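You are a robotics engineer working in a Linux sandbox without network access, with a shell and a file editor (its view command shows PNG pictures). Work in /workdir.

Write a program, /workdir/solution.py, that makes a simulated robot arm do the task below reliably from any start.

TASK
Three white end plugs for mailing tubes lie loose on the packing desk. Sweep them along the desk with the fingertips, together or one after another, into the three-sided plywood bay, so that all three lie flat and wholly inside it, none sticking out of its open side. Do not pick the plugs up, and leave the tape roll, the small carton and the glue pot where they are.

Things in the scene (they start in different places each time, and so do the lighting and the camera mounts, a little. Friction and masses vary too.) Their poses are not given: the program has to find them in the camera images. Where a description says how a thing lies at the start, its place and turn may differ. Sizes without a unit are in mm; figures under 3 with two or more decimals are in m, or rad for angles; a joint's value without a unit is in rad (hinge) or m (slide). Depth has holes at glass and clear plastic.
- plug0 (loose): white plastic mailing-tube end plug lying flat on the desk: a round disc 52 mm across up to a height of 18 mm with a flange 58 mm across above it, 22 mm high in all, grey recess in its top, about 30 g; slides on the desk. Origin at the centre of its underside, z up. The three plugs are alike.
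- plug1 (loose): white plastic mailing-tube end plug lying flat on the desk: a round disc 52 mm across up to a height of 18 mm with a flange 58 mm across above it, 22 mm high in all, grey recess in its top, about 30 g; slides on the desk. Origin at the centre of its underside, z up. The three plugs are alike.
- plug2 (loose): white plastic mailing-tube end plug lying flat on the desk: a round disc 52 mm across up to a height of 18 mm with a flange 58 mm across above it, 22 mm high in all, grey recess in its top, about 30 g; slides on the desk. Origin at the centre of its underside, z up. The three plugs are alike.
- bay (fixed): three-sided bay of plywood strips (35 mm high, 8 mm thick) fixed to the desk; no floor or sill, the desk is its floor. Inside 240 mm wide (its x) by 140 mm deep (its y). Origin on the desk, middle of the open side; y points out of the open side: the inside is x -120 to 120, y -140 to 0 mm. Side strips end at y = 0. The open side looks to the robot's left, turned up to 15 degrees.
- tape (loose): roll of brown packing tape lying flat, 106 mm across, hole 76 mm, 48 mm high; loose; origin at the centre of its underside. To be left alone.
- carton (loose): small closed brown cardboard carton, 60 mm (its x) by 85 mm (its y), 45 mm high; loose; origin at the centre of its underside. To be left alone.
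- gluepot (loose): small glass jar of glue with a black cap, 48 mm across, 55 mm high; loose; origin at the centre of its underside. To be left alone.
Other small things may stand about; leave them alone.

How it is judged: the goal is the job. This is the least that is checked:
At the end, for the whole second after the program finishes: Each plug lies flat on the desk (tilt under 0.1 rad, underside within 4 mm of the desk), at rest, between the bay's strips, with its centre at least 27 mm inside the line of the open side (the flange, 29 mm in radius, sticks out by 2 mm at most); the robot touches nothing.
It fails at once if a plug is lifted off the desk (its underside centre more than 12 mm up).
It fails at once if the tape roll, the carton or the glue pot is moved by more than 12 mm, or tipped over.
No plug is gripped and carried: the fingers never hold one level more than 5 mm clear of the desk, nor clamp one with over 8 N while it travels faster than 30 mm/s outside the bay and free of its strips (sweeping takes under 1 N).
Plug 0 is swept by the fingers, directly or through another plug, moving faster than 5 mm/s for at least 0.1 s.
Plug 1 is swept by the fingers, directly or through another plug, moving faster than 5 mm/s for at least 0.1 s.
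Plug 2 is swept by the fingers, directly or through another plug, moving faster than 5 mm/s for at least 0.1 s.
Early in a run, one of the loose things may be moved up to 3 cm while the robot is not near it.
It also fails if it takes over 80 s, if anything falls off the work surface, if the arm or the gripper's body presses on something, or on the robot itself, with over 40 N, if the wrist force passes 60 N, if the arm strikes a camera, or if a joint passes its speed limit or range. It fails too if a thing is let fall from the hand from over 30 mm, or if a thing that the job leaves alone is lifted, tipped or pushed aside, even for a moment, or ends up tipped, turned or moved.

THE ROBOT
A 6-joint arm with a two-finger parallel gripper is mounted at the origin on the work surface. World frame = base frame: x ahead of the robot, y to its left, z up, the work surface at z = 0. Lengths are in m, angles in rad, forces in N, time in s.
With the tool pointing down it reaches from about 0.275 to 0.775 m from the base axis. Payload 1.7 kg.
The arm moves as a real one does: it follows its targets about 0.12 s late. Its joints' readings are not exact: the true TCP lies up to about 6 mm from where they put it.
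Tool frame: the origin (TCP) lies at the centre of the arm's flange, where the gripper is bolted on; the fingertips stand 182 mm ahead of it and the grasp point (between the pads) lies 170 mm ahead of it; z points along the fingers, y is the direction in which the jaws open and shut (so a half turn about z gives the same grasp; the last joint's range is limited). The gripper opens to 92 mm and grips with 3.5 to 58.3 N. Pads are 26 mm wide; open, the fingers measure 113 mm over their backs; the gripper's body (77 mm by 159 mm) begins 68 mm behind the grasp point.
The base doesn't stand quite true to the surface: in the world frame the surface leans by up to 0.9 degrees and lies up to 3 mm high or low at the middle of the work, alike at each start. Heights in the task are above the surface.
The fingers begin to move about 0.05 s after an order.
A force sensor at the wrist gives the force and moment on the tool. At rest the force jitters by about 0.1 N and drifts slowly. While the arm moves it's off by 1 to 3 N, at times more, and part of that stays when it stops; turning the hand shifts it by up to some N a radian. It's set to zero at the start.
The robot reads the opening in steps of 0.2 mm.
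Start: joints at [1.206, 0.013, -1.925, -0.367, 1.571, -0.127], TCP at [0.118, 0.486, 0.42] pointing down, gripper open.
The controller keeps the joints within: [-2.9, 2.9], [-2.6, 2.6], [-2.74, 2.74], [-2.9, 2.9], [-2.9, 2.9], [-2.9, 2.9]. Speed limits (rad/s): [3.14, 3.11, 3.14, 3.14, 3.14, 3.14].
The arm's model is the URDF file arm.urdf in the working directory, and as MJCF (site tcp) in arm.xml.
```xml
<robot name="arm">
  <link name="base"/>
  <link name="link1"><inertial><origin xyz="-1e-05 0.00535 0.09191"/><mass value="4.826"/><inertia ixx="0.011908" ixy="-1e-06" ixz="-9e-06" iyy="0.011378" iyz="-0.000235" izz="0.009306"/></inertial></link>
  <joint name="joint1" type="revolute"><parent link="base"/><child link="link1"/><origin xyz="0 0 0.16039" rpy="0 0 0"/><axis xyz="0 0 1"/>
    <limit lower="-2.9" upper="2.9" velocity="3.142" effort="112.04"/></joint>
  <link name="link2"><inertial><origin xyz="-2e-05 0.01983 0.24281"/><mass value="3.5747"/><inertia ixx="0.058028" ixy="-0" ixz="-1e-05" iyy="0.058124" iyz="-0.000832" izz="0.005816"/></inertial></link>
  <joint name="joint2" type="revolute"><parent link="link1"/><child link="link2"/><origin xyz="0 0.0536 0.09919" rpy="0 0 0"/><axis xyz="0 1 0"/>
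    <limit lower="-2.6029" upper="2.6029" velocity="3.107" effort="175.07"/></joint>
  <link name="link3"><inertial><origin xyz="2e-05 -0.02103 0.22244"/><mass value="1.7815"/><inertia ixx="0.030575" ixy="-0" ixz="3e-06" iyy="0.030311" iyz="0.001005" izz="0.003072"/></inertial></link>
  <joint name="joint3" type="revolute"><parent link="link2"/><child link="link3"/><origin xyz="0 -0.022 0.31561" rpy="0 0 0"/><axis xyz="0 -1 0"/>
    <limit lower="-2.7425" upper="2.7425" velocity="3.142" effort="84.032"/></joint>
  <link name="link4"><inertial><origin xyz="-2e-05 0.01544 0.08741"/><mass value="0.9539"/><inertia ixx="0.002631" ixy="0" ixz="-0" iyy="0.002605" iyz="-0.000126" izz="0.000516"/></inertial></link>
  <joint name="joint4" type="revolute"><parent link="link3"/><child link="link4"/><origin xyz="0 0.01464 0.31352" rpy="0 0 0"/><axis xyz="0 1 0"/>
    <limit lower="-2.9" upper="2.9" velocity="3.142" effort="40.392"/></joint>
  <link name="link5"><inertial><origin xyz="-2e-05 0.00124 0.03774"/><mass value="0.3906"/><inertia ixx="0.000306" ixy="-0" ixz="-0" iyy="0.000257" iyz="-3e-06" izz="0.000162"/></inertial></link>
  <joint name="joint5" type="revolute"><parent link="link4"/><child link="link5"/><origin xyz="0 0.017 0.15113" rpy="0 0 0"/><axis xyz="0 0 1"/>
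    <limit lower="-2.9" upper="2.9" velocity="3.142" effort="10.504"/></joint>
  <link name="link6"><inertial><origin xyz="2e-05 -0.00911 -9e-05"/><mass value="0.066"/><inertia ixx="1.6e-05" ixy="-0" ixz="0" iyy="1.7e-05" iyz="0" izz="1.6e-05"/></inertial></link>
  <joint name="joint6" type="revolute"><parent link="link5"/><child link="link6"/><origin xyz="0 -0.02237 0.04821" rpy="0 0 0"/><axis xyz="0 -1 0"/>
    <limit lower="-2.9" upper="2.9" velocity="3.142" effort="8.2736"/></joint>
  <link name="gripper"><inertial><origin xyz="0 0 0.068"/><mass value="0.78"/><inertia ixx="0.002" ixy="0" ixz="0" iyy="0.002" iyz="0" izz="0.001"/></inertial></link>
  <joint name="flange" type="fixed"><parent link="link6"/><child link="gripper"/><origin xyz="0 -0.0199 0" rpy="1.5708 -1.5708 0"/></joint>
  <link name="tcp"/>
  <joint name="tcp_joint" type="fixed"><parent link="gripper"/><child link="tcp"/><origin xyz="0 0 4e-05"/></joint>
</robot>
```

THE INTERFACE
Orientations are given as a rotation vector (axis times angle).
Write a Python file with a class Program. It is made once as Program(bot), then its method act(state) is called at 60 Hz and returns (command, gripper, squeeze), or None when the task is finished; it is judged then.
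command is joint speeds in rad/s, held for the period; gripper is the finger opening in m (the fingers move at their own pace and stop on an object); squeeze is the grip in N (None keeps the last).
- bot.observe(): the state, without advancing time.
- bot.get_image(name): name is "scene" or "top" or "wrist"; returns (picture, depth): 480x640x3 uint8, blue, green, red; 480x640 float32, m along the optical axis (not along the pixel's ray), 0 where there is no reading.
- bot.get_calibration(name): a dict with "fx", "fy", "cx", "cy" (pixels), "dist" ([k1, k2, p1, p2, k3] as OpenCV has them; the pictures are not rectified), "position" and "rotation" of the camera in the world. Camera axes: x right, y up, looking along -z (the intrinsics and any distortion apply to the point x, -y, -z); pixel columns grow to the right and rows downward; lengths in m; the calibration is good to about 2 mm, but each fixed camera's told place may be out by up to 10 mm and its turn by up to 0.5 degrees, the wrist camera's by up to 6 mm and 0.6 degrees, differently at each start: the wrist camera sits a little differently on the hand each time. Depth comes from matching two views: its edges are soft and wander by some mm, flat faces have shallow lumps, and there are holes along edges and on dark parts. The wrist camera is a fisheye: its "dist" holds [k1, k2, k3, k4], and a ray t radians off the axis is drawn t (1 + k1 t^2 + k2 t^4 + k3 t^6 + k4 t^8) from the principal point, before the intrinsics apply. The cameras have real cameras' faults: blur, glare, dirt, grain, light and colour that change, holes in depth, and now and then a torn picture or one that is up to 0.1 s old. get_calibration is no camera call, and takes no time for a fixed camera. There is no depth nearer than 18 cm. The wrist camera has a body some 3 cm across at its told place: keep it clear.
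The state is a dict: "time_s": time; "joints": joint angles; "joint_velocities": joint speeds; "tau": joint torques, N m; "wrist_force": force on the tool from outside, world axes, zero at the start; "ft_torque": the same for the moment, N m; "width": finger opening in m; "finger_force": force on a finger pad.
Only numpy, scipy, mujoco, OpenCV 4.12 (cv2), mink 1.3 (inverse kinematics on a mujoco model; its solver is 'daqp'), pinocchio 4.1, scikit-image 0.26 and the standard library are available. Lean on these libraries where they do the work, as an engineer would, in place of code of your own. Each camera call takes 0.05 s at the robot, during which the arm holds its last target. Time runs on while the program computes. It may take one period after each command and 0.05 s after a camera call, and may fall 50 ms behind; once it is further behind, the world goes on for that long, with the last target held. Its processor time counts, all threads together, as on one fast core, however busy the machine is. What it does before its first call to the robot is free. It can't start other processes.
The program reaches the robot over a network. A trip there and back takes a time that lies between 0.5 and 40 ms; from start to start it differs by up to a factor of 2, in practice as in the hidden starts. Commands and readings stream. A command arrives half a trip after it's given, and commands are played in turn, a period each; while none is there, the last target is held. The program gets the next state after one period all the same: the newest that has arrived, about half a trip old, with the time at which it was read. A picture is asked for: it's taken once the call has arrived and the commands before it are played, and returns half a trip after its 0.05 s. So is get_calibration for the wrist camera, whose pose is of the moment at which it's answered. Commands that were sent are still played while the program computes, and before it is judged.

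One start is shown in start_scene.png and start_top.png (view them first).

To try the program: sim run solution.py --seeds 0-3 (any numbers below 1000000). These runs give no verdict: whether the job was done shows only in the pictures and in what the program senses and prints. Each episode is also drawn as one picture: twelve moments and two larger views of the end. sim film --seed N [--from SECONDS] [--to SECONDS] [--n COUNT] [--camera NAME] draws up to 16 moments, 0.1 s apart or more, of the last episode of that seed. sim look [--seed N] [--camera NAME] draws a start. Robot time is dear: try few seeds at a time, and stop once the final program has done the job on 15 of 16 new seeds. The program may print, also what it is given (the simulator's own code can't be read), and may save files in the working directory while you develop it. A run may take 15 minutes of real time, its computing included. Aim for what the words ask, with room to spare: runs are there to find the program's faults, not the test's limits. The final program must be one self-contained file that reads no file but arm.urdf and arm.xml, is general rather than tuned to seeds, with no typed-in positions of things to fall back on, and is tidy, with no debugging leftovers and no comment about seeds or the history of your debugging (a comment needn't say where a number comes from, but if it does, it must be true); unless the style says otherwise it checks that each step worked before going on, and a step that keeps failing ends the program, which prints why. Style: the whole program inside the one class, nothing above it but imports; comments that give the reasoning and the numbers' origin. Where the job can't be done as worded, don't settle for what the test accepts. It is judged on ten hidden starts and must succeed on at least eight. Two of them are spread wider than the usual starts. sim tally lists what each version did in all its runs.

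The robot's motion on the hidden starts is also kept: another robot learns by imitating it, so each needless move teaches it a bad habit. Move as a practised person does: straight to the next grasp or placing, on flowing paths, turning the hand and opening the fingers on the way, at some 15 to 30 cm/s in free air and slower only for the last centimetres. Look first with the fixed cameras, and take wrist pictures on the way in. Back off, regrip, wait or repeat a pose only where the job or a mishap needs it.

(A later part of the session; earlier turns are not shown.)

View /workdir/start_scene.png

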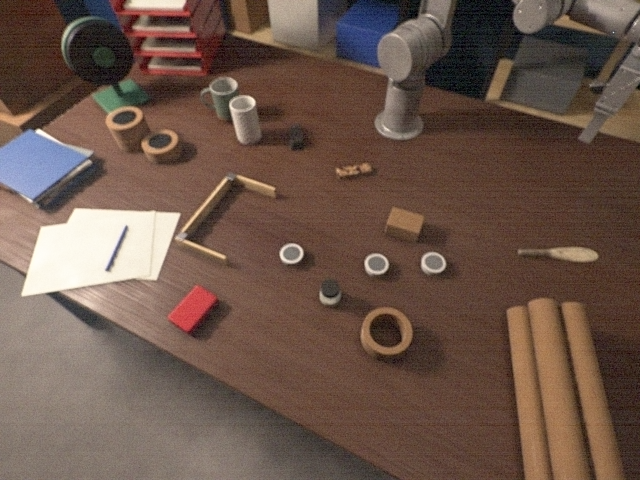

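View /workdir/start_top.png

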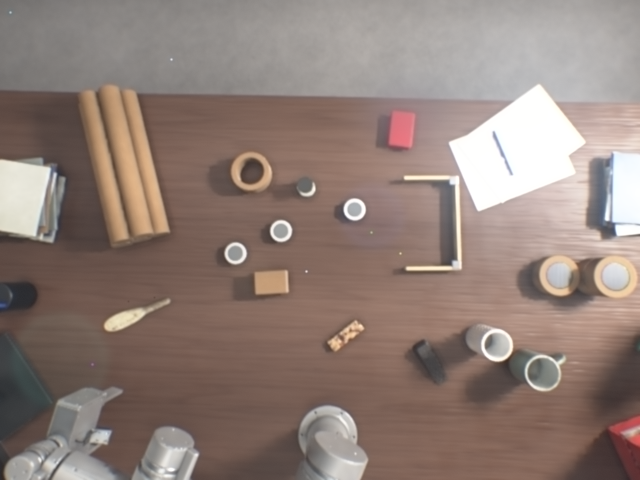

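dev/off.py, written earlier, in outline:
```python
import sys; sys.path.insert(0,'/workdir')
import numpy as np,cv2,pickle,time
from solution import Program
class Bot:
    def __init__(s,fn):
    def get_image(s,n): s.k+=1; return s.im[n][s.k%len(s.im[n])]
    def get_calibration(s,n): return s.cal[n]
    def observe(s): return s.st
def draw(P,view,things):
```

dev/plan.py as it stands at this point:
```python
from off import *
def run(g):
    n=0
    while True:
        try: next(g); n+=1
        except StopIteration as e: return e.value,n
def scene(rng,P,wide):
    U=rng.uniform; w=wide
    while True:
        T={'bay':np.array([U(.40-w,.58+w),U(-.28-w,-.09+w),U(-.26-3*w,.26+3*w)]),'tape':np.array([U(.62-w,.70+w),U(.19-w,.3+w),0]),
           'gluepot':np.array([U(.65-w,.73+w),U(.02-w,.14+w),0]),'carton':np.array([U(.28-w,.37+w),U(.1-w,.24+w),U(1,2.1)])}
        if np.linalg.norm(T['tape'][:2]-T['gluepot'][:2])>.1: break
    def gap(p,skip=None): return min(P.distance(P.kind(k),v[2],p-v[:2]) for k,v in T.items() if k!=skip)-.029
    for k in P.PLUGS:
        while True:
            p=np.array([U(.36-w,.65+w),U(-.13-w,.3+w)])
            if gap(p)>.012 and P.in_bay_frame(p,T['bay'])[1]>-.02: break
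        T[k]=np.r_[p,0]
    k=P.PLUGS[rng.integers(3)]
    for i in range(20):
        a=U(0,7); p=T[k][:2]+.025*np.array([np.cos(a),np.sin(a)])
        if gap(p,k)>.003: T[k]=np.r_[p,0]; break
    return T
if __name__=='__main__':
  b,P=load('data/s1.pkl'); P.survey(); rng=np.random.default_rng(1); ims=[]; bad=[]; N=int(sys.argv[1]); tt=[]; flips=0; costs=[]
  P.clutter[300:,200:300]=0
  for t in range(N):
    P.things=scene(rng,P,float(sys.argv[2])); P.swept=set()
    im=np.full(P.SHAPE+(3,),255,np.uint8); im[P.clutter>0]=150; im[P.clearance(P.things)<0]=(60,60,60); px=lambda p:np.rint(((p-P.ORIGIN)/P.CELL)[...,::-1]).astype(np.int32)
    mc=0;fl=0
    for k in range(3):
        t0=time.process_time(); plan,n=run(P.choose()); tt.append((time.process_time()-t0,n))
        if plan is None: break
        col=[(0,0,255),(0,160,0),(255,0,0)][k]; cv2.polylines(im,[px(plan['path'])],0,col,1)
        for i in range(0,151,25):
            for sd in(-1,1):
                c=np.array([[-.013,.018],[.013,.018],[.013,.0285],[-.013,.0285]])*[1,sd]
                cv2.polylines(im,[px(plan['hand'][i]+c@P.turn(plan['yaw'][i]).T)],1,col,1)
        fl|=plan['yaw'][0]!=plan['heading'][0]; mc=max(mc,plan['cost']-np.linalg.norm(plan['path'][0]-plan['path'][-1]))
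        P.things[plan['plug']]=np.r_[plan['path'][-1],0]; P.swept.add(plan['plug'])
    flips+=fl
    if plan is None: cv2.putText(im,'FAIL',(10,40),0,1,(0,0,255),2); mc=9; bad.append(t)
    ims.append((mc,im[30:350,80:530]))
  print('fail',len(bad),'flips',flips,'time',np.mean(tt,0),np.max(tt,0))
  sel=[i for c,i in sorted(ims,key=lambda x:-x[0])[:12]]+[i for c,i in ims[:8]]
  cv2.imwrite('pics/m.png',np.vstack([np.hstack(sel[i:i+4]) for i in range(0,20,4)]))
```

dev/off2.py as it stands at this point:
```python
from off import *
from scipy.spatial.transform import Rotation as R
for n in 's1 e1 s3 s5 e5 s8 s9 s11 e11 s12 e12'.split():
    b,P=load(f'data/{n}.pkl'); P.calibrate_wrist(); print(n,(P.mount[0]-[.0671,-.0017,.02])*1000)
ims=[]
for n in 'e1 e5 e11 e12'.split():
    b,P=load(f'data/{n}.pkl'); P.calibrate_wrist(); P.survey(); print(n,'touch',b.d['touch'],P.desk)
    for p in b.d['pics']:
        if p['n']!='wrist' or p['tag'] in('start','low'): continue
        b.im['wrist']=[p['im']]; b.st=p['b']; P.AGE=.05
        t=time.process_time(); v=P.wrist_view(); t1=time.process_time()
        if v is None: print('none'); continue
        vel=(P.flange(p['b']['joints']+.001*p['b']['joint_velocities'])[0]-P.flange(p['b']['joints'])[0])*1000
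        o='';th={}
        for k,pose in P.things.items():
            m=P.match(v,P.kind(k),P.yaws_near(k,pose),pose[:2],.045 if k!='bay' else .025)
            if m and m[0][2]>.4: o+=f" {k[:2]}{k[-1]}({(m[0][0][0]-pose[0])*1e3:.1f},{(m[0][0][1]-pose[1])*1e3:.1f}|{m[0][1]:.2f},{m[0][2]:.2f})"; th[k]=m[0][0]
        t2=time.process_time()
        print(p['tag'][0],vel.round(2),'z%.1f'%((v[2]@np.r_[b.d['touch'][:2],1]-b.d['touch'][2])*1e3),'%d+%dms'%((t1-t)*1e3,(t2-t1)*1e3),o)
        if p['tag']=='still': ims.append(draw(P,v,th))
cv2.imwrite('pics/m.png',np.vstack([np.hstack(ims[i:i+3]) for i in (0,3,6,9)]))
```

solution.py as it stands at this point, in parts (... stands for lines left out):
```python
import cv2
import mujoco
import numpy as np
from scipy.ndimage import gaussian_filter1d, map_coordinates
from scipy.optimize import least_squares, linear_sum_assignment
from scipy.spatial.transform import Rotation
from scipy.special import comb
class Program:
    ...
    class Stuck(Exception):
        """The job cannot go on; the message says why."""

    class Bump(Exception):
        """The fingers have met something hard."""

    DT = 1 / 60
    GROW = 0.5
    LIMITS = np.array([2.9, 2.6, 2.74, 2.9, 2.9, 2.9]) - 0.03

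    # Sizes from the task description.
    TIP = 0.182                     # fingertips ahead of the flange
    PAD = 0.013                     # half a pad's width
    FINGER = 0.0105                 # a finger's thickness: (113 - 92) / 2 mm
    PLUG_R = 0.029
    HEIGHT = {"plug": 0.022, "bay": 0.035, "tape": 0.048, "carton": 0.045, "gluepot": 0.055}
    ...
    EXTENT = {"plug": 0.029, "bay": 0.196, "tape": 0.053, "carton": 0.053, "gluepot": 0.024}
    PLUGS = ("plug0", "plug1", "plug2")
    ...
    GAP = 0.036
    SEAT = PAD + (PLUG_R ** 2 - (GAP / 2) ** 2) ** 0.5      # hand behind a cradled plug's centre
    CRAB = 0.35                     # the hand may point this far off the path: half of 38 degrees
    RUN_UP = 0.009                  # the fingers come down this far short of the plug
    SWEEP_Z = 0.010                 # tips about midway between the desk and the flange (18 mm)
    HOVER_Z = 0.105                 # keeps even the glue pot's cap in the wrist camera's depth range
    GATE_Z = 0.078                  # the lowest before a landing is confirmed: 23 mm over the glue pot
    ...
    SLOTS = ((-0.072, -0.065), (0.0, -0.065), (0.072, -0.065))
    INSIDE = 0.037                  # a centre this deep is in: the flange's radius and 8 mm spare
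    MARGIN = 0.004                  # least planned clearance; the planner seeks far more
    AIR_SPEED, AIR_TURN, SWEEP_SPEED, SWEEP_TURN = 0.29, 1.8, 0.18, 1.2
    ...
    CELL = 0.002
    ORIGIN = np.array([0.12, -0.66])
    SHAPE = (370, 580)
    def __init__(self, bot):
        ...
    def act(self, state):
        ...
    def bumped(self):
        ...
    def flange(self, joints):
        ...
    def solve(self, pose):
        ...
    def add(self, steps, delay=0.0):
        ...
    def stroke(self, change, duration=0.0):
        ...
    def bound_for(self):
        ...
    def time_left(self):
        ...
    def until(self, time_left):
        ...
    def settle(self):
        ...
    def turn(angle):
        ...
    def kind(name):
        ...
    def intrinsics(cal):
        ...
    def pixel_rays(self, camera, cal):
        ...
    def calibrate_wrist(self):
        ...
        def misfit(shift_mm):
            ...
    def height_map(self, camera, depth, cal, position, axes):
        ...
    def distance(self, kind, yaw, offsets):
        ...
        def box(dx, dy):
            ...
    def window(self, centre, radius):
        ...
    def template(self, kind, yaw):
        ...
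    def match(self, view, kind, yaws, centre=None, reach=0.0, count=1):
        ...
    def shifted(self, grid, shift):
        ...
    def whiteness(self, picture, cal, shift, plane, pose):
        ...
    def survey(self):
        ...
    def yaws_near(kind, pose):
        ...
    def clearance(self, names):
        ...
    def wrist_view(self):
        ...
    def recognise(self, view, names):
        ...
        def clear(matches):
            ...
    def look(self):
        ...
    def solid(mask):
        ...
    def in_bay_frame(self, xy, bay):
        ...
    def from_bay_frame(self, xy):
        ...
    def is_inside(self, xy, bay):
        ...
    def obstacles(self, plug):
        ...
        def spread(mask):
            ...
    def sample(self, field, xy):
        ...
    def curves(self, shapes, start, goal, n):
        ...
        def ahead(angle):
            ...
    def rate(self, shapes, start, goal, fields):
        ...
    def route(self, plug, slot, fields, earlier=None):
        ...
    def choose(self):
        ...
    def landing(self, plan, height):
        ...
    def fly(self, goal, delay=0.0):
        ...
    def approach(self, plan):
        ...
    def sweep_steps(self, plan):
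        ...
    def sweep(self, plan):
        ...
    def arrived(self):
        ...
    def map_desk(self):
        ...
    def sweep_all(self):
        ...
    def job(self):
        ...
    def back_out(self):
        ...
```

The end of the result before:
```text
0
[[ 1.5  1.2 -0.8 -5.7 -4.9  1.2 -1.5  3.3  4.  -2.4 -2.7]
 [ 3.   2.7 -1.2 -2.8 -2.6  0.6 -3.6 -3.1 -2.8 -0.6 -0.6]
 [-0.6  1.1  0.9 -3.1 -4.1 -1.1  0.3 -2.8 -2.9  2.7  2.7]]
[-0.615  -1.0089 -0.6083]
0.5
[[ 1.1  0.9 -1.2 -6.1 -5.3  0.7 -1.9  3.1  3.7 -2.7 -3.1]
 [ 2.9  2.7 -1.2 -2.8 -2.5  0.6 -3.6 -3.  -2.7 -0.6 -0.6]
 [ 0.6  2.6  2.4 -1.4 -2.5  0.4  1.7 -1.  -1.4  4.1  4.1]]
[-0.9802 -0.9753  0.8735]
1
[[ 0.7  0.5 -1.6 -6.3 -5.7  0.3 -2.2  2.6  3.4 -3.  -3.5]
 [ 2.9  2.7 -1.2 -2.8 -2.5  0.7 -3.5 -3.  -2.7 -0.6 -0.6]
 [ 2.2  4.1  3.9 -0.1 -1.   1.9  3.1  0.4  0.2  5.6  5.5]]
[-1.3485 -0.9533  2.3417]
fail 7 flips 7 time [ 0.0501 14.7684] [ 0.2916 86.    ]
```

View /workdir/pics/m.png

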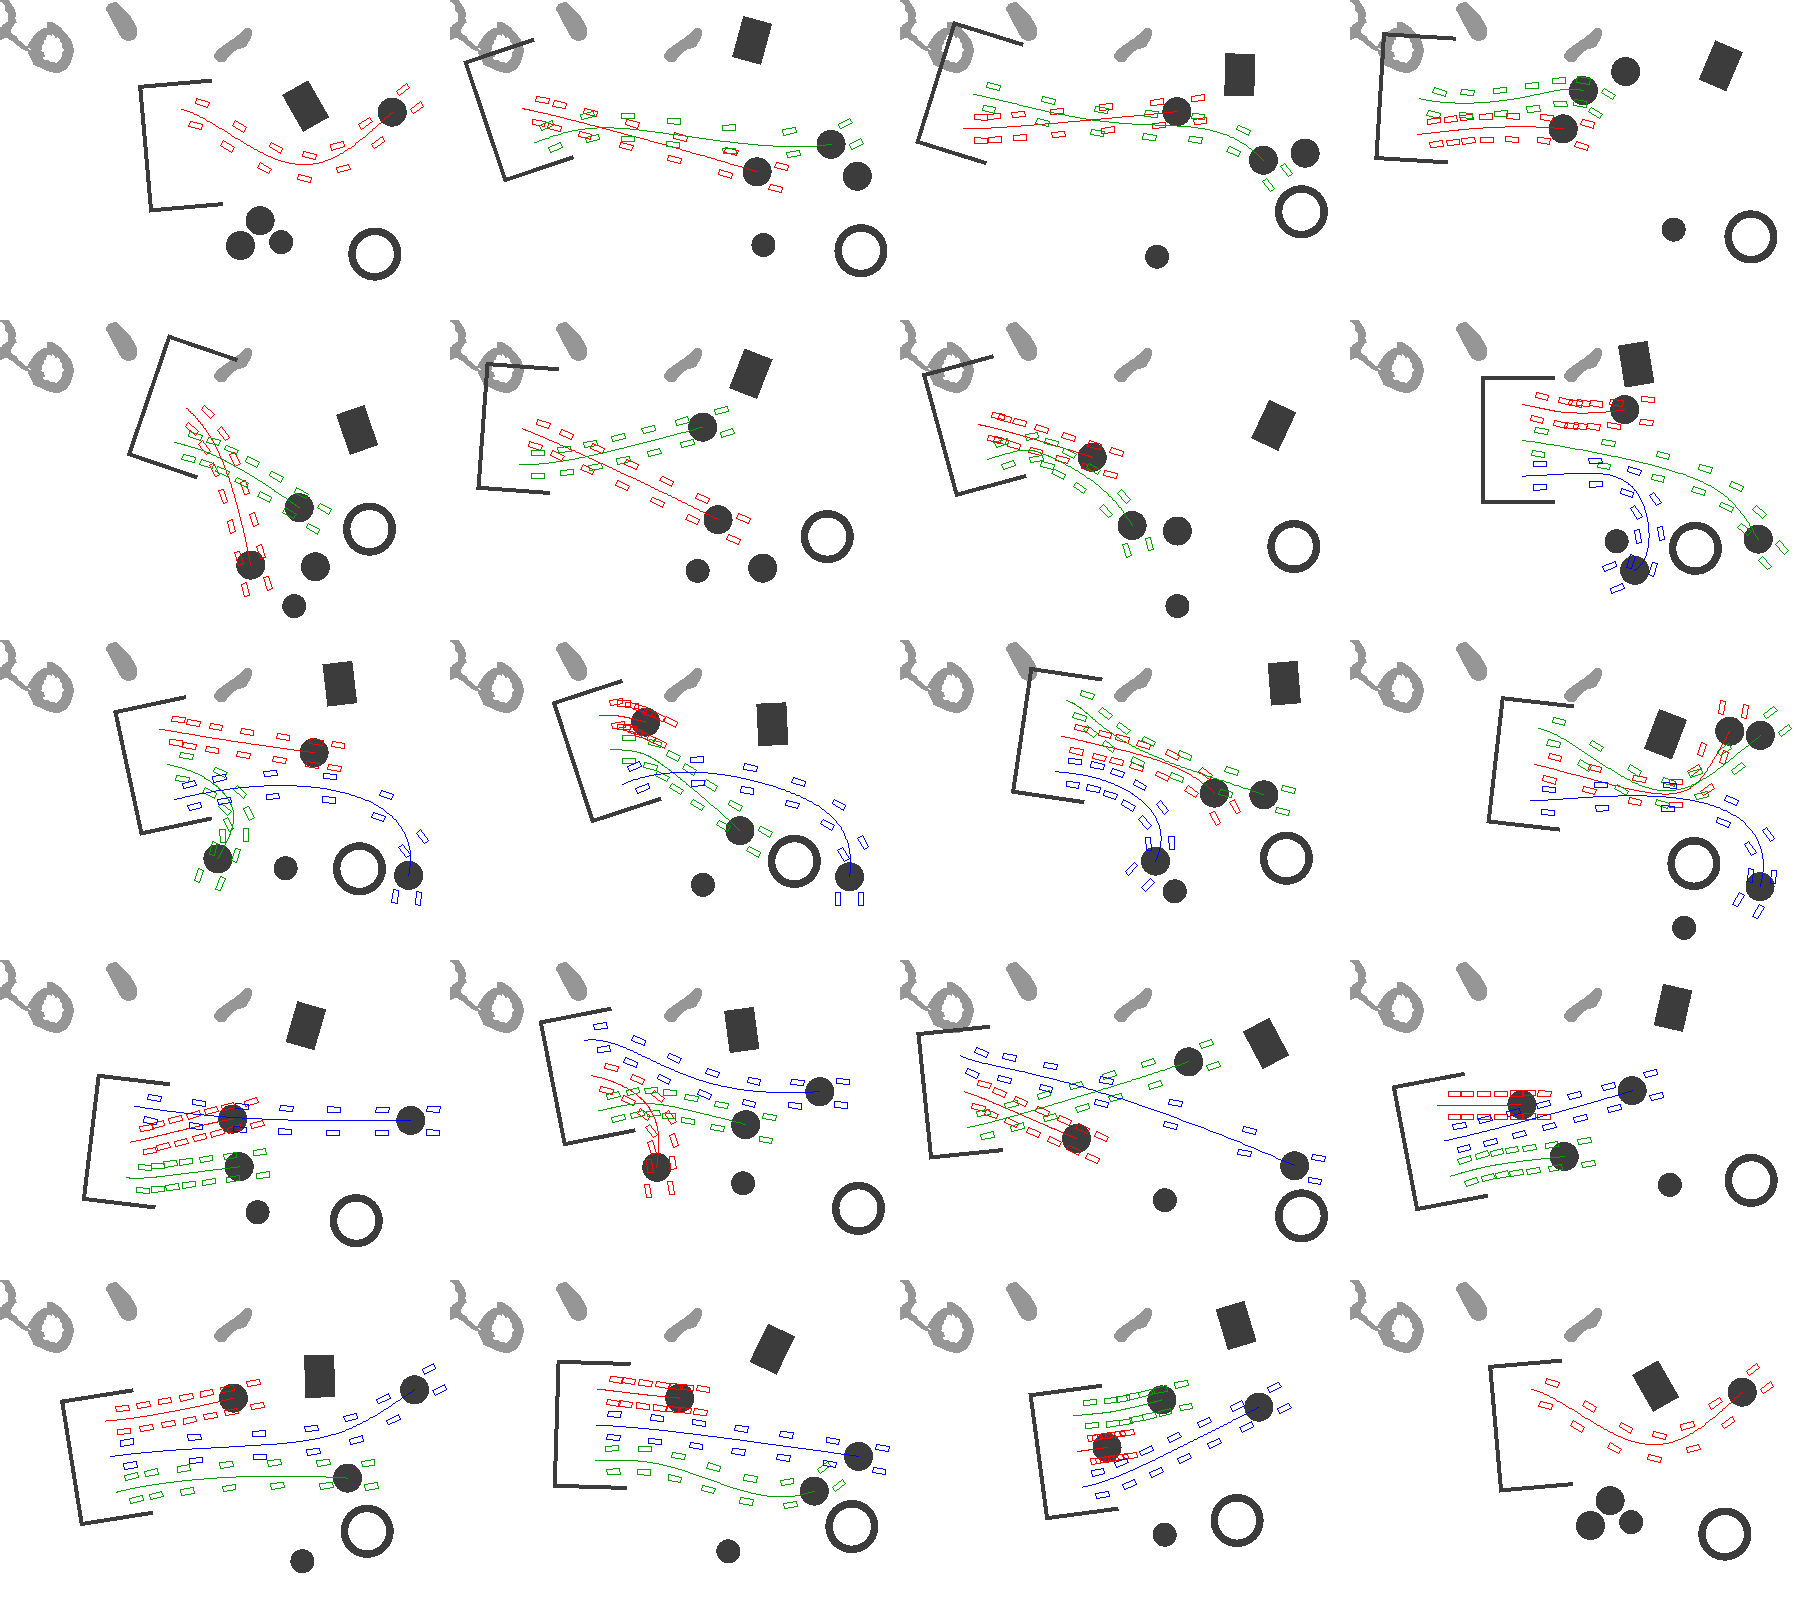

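```bash
cd /workdir; sed -i 's/    GROW = 0.5/    GROW = 0.25/' solution.py
cat > dev/wrap.txt <<'E'

import pickle, time, os
_P=Program
class _Bot:
    def __init__(s,b): s.b=b; s.pics=[]
    def observe(s): return s.b.observe()
    def get_calibration(s,n): return s.b.get_calibration(n)
    def get_image(s,n):
        r=s.b.get_image(n); s.pics.append((n,r,s.b.observe())); return r
class Program(_P):
    def __init__(s,bot):
        super().__init__(_Bot(bot)); s.log=[]; s.ev=[]; np.set_printoptions(precision=1,suppress=True,linewidth=200)
    def t(s): return '%.2f'%s.state['time_s']
    def act(s,st):
        r=super().act(st); p,_=s.flange(st['joints']); s.log.append(np.r_[st['time_s'],p,s.pose,st['wrist_force'],st['width']])
        if r is None:
            v=s.wrist_view(); f=s.recognise(v,['bay',*s.PLUGS])
            if 'bay' in f: print('final',[s.in_bay_frame(f[k],f['bay'])*1e3 for k in s.PLUGS if k in f])
            pickle.dump(dict(log=np.array(s.log),pics=s.bot.pics,ev=s.ev),open('/workdir/data/run_%d.pkl'%int(time.time()*10),'wb'))
        return r
    def survey(s):
        r=super().survey(); print(s.t(),'survey',r,'mount',(s.mount[0]-[.0671,-.0017,.02])*1e3,{k:np.round(v,2).tolist() for k,v in s.scores.items()}); return r
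    def recognise(s,v,names):
        f=super().recognise(v,names); s.ev.append((v,dict(f),{k:x.copy() for k,x in s.things.items()}))
        print('  ',s.t(),'saw',' '.join('%s%s'%(k[:2]+k[-1],(p[:2]-s.things[k][:2])*1e3) for k,p in f.items())); return f
    def look(s):
        d=s.desk@np.r_[s.pose[:2],1]; r=super().look(); print('     agreed',bool(r),'rise %.1f'%((s.desk@np.r_[s.pose[:2],1]-d)*1e3),'strays',s.strays.sum()); return r
    def sweep(s,plan):
        f=s.obstacles(plan['plug'])[0]; ah=np.c_[np.cos(plan['heading']),np.sin(plan['heading'])]; lf=ah[:,::-1]*[-1,1]
        fr=min(s.sample(f,(plan['hand']+x*ah+y*lf)[None]).min() for x in(-.013,0,.013) for y in(-.0285,.0285))
        print(s.t(),'SWEEP',plan['plug'],plan['slot'],'from',plan['path'][0]*1e3,'cost %.2f'%plan['cost'],'yaw',np.degrees(plan['yaw'][[0,-1]]),'room plug %.0f finger %.0f'%((s.sample(f,plan['path'][None]).min()-.029)*1e3,fr*1e3),'desk',s.desk*1e3)
        return (yield from super().sweep(plan))
E
cat > dev/go.sh <<'E'
cd /workdir; cat solution.py dev/wrap.txt > dev/logged.py; rm -f data/run_*; sim run dev/logged.py --seeds $1
E
sh dev/go.sh 1-1
```

```text
seed 1: ran (19.85 s, 0.88 s of it while the program computed)
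  peaks (forces smoothed over 0.04 s; joint_speed as a share of its limit): {'wrist_N': 1.82, 'joint_speed': 0.55}
  printed:
    0.00 survey None mount [1.6 2.7 1.3] {'bay': 0.54, 'tape': 0.69, 'carton': 0.81, 'gluepot': 0.7, 4: [0.82, 0.54], 5: [0.79, 0.52], 6: [0.76, 0.58], 7: [0.54, -0.04], 8: [0.44, 0.01], 9: [0.38, -0.04], 10: [0.35, 0.25]}
       3.31 saw pl0[  3.1 -11.9] pl2[  9.2 -13.4] bay[ 4.5 -7.4] glt[ 6.7 -9.6]
         agreed False rise 8.6 strays 1564
       4.01 saw pl0[-2.   3.4] pl2[-5.1  3.7] bay[-2.6  1.1]
         agreed True rise 1.0 strays 1378
    4.18 SWEEP plug2 2 from [ 654.7 -119.3] cost 0.07 yaw [-64.3 -67.8] room plug 43 finger 35 desk [-6.3  9.8  5.9]
       6.35 saw pl2[0.  1.4] bay[ 0.2 -0.5]
       7.47 saw pl0[ -6.8 -18.5] pl1[2.8 1.1] can[ 1.7 -2.4]
         agreed True rise -0.4 strays 3129
       7.96 saw pl0[0.2 0.1] pl1[-0.   3.5] can[-1.1 -3.1]
         agreed True rise 0.1 strays 1398
    8.14 SWEEP plug0 0 from [ 428.3 -120.7] cost 0.26 yaw [ -7.7 -82.5] room plug 28 finger 30 desk [-7.4  9.3  5.9]
       11.47 saw pl0[0.8 3.5] pl2[1.1 2.1] bay[-2.1  1.6]
       13.43 saw pl1[ 0.1 -5.6] tae[-0.9 -1.8] can[2.3 4. ]
         agreed True rise -0.7 strays 16
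    13.55 SWEEP plug1 1 from [556.8 301.2] cost 0.51 yaw [-83.9 -81.2] room plug 31 finger 28 desk [-6.8 11.4  4.1]
       18.15 saw pl0[-5.3  1. ] pl1[0.4 2.2] pl2[-2.9  2. ] bay[-2.7  0.9]
    All three plugs are in the bay.
       18.42 saw pl0[-2.7  1.1] pl1[-2.5  0.7] pl2[-2.6  0.7] bay[-2.6  0.9]
    final [array([-71. , -63.1]), array([  3.5, -64.7]), array([ 75.8, -62. ])]
seed 1 drawn, picture: /workdir/pics/film_12_1.png
1 run
```

View /workdir/pics/film_12_1.png

```bash
cd /workdir; cat > dev/plot.py <<'E'
from off import *
import glob
fs=sorted(glob.glob('data/run_*')); b,P=load('data/s1.pkl'); rows=[]
for fn in fs[:6]:
    d=pickle.load(open(fn,'rb')); L=d['log']; t=L[:,0]; k=np.r_[True,np.diff(t)>0]; L=L[k]; t=L[:,0]
    im=np.full((330,1740,3),255,np.uint8); v=np.linalg.norm(np.diff(L[:,1:4],axis=0),axis=1)/np.diff(t)
    X=lambda t:t*85
    for y in(0,.1,.2,.3): cv2.line(im,(0,int(320-y*900)),(1740,int(320-y*900)),(210,)*3)
    for s in range(21): cv2.putText(im,str(s),(int(X(s)),12),0,.4,(0,0,0))
    cv2.polylines(im,[np.c_[X(t[1:]),320-v*900].astype(np.int32)],0,(0,0,255)); cv2.polylines(im,[np.c_[X(t),320-(L[:,3]-.182)*900].astype(np.int32)],0,(255,0,0))
    cv2.polylines(im,[np.c_[X(t),160-L[:,7]*60].astype(np.int32)],0,(0,160,0))
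    for n,r,st in d['pics']: cv2.line(im,(int(X(st['time_s'])),20),(int(X(st['time_s'])),40),(0,0,0))
    rows.append(im)
if len(fs)==1:
    ims=[]
    for v,f,th in d['ev'][:6]:
        ims.append(draw(P,v,{**th,**f}))
    rows+=[np.hstack(ims[:3]),np.hstack(ims[3:6])]
cv2.imwrite('pics/m.png',np.vstack(rows))
E
python dev/plot.py
```

View /workdir/pics/m.png

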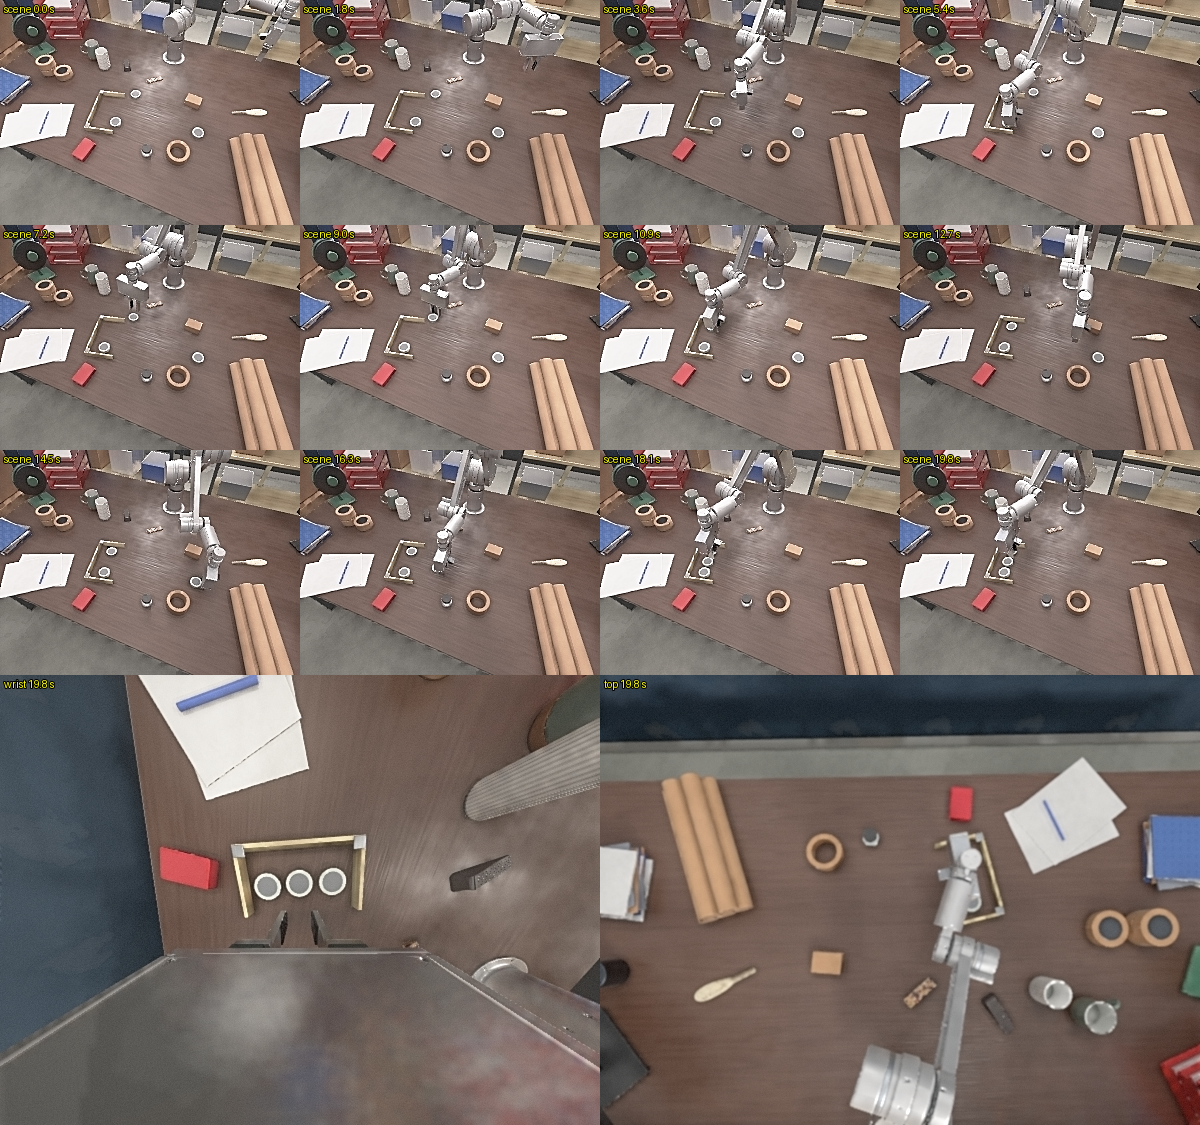

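```text
Traceback (most recent call last):
  File "/workdir/dev/plot.py", line 17, in <module>
    ims.append(draw(P,v,{**th,**f}))
               ~~~~^^^^^^^^^^^^^^^^
  File "/workdir/dev/off.py", line 20, in draw
    old=P.things; P.things=things; f=P.clearance(things); P.things=old
        ^^^^^^^^
AttributeError: 'Program' object has no attribute 'things'
```

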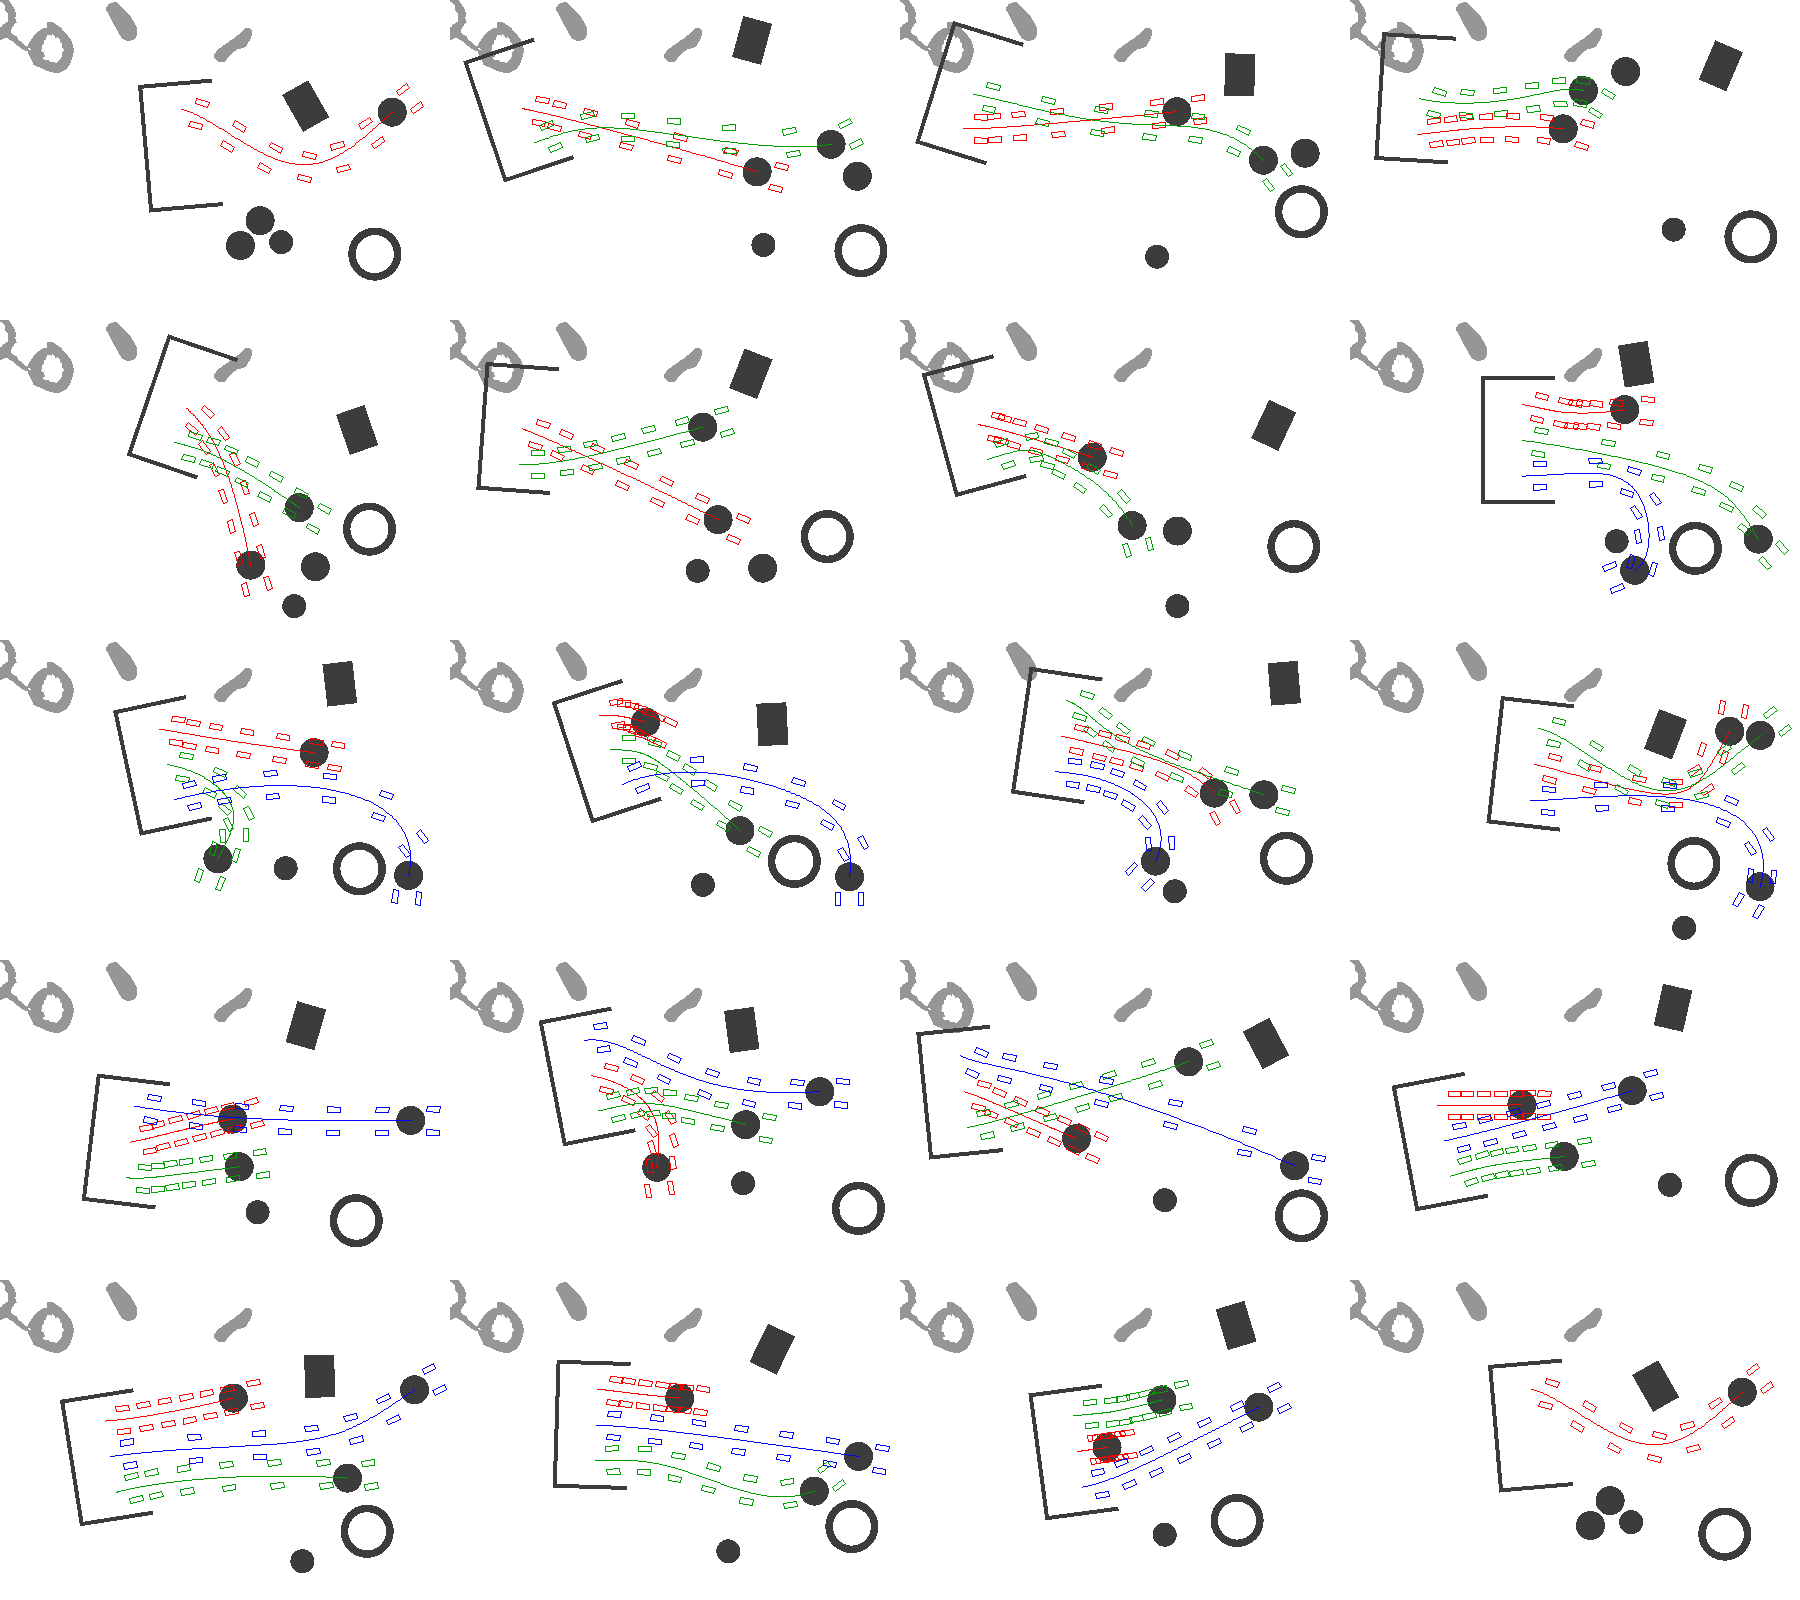

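```bash
cd /workdir; sed -i 's/old=P.things;/old=getattr(P,"things",None);/' dev/off.py; python dev/plot.py
```

View /workdir/pics/m.png

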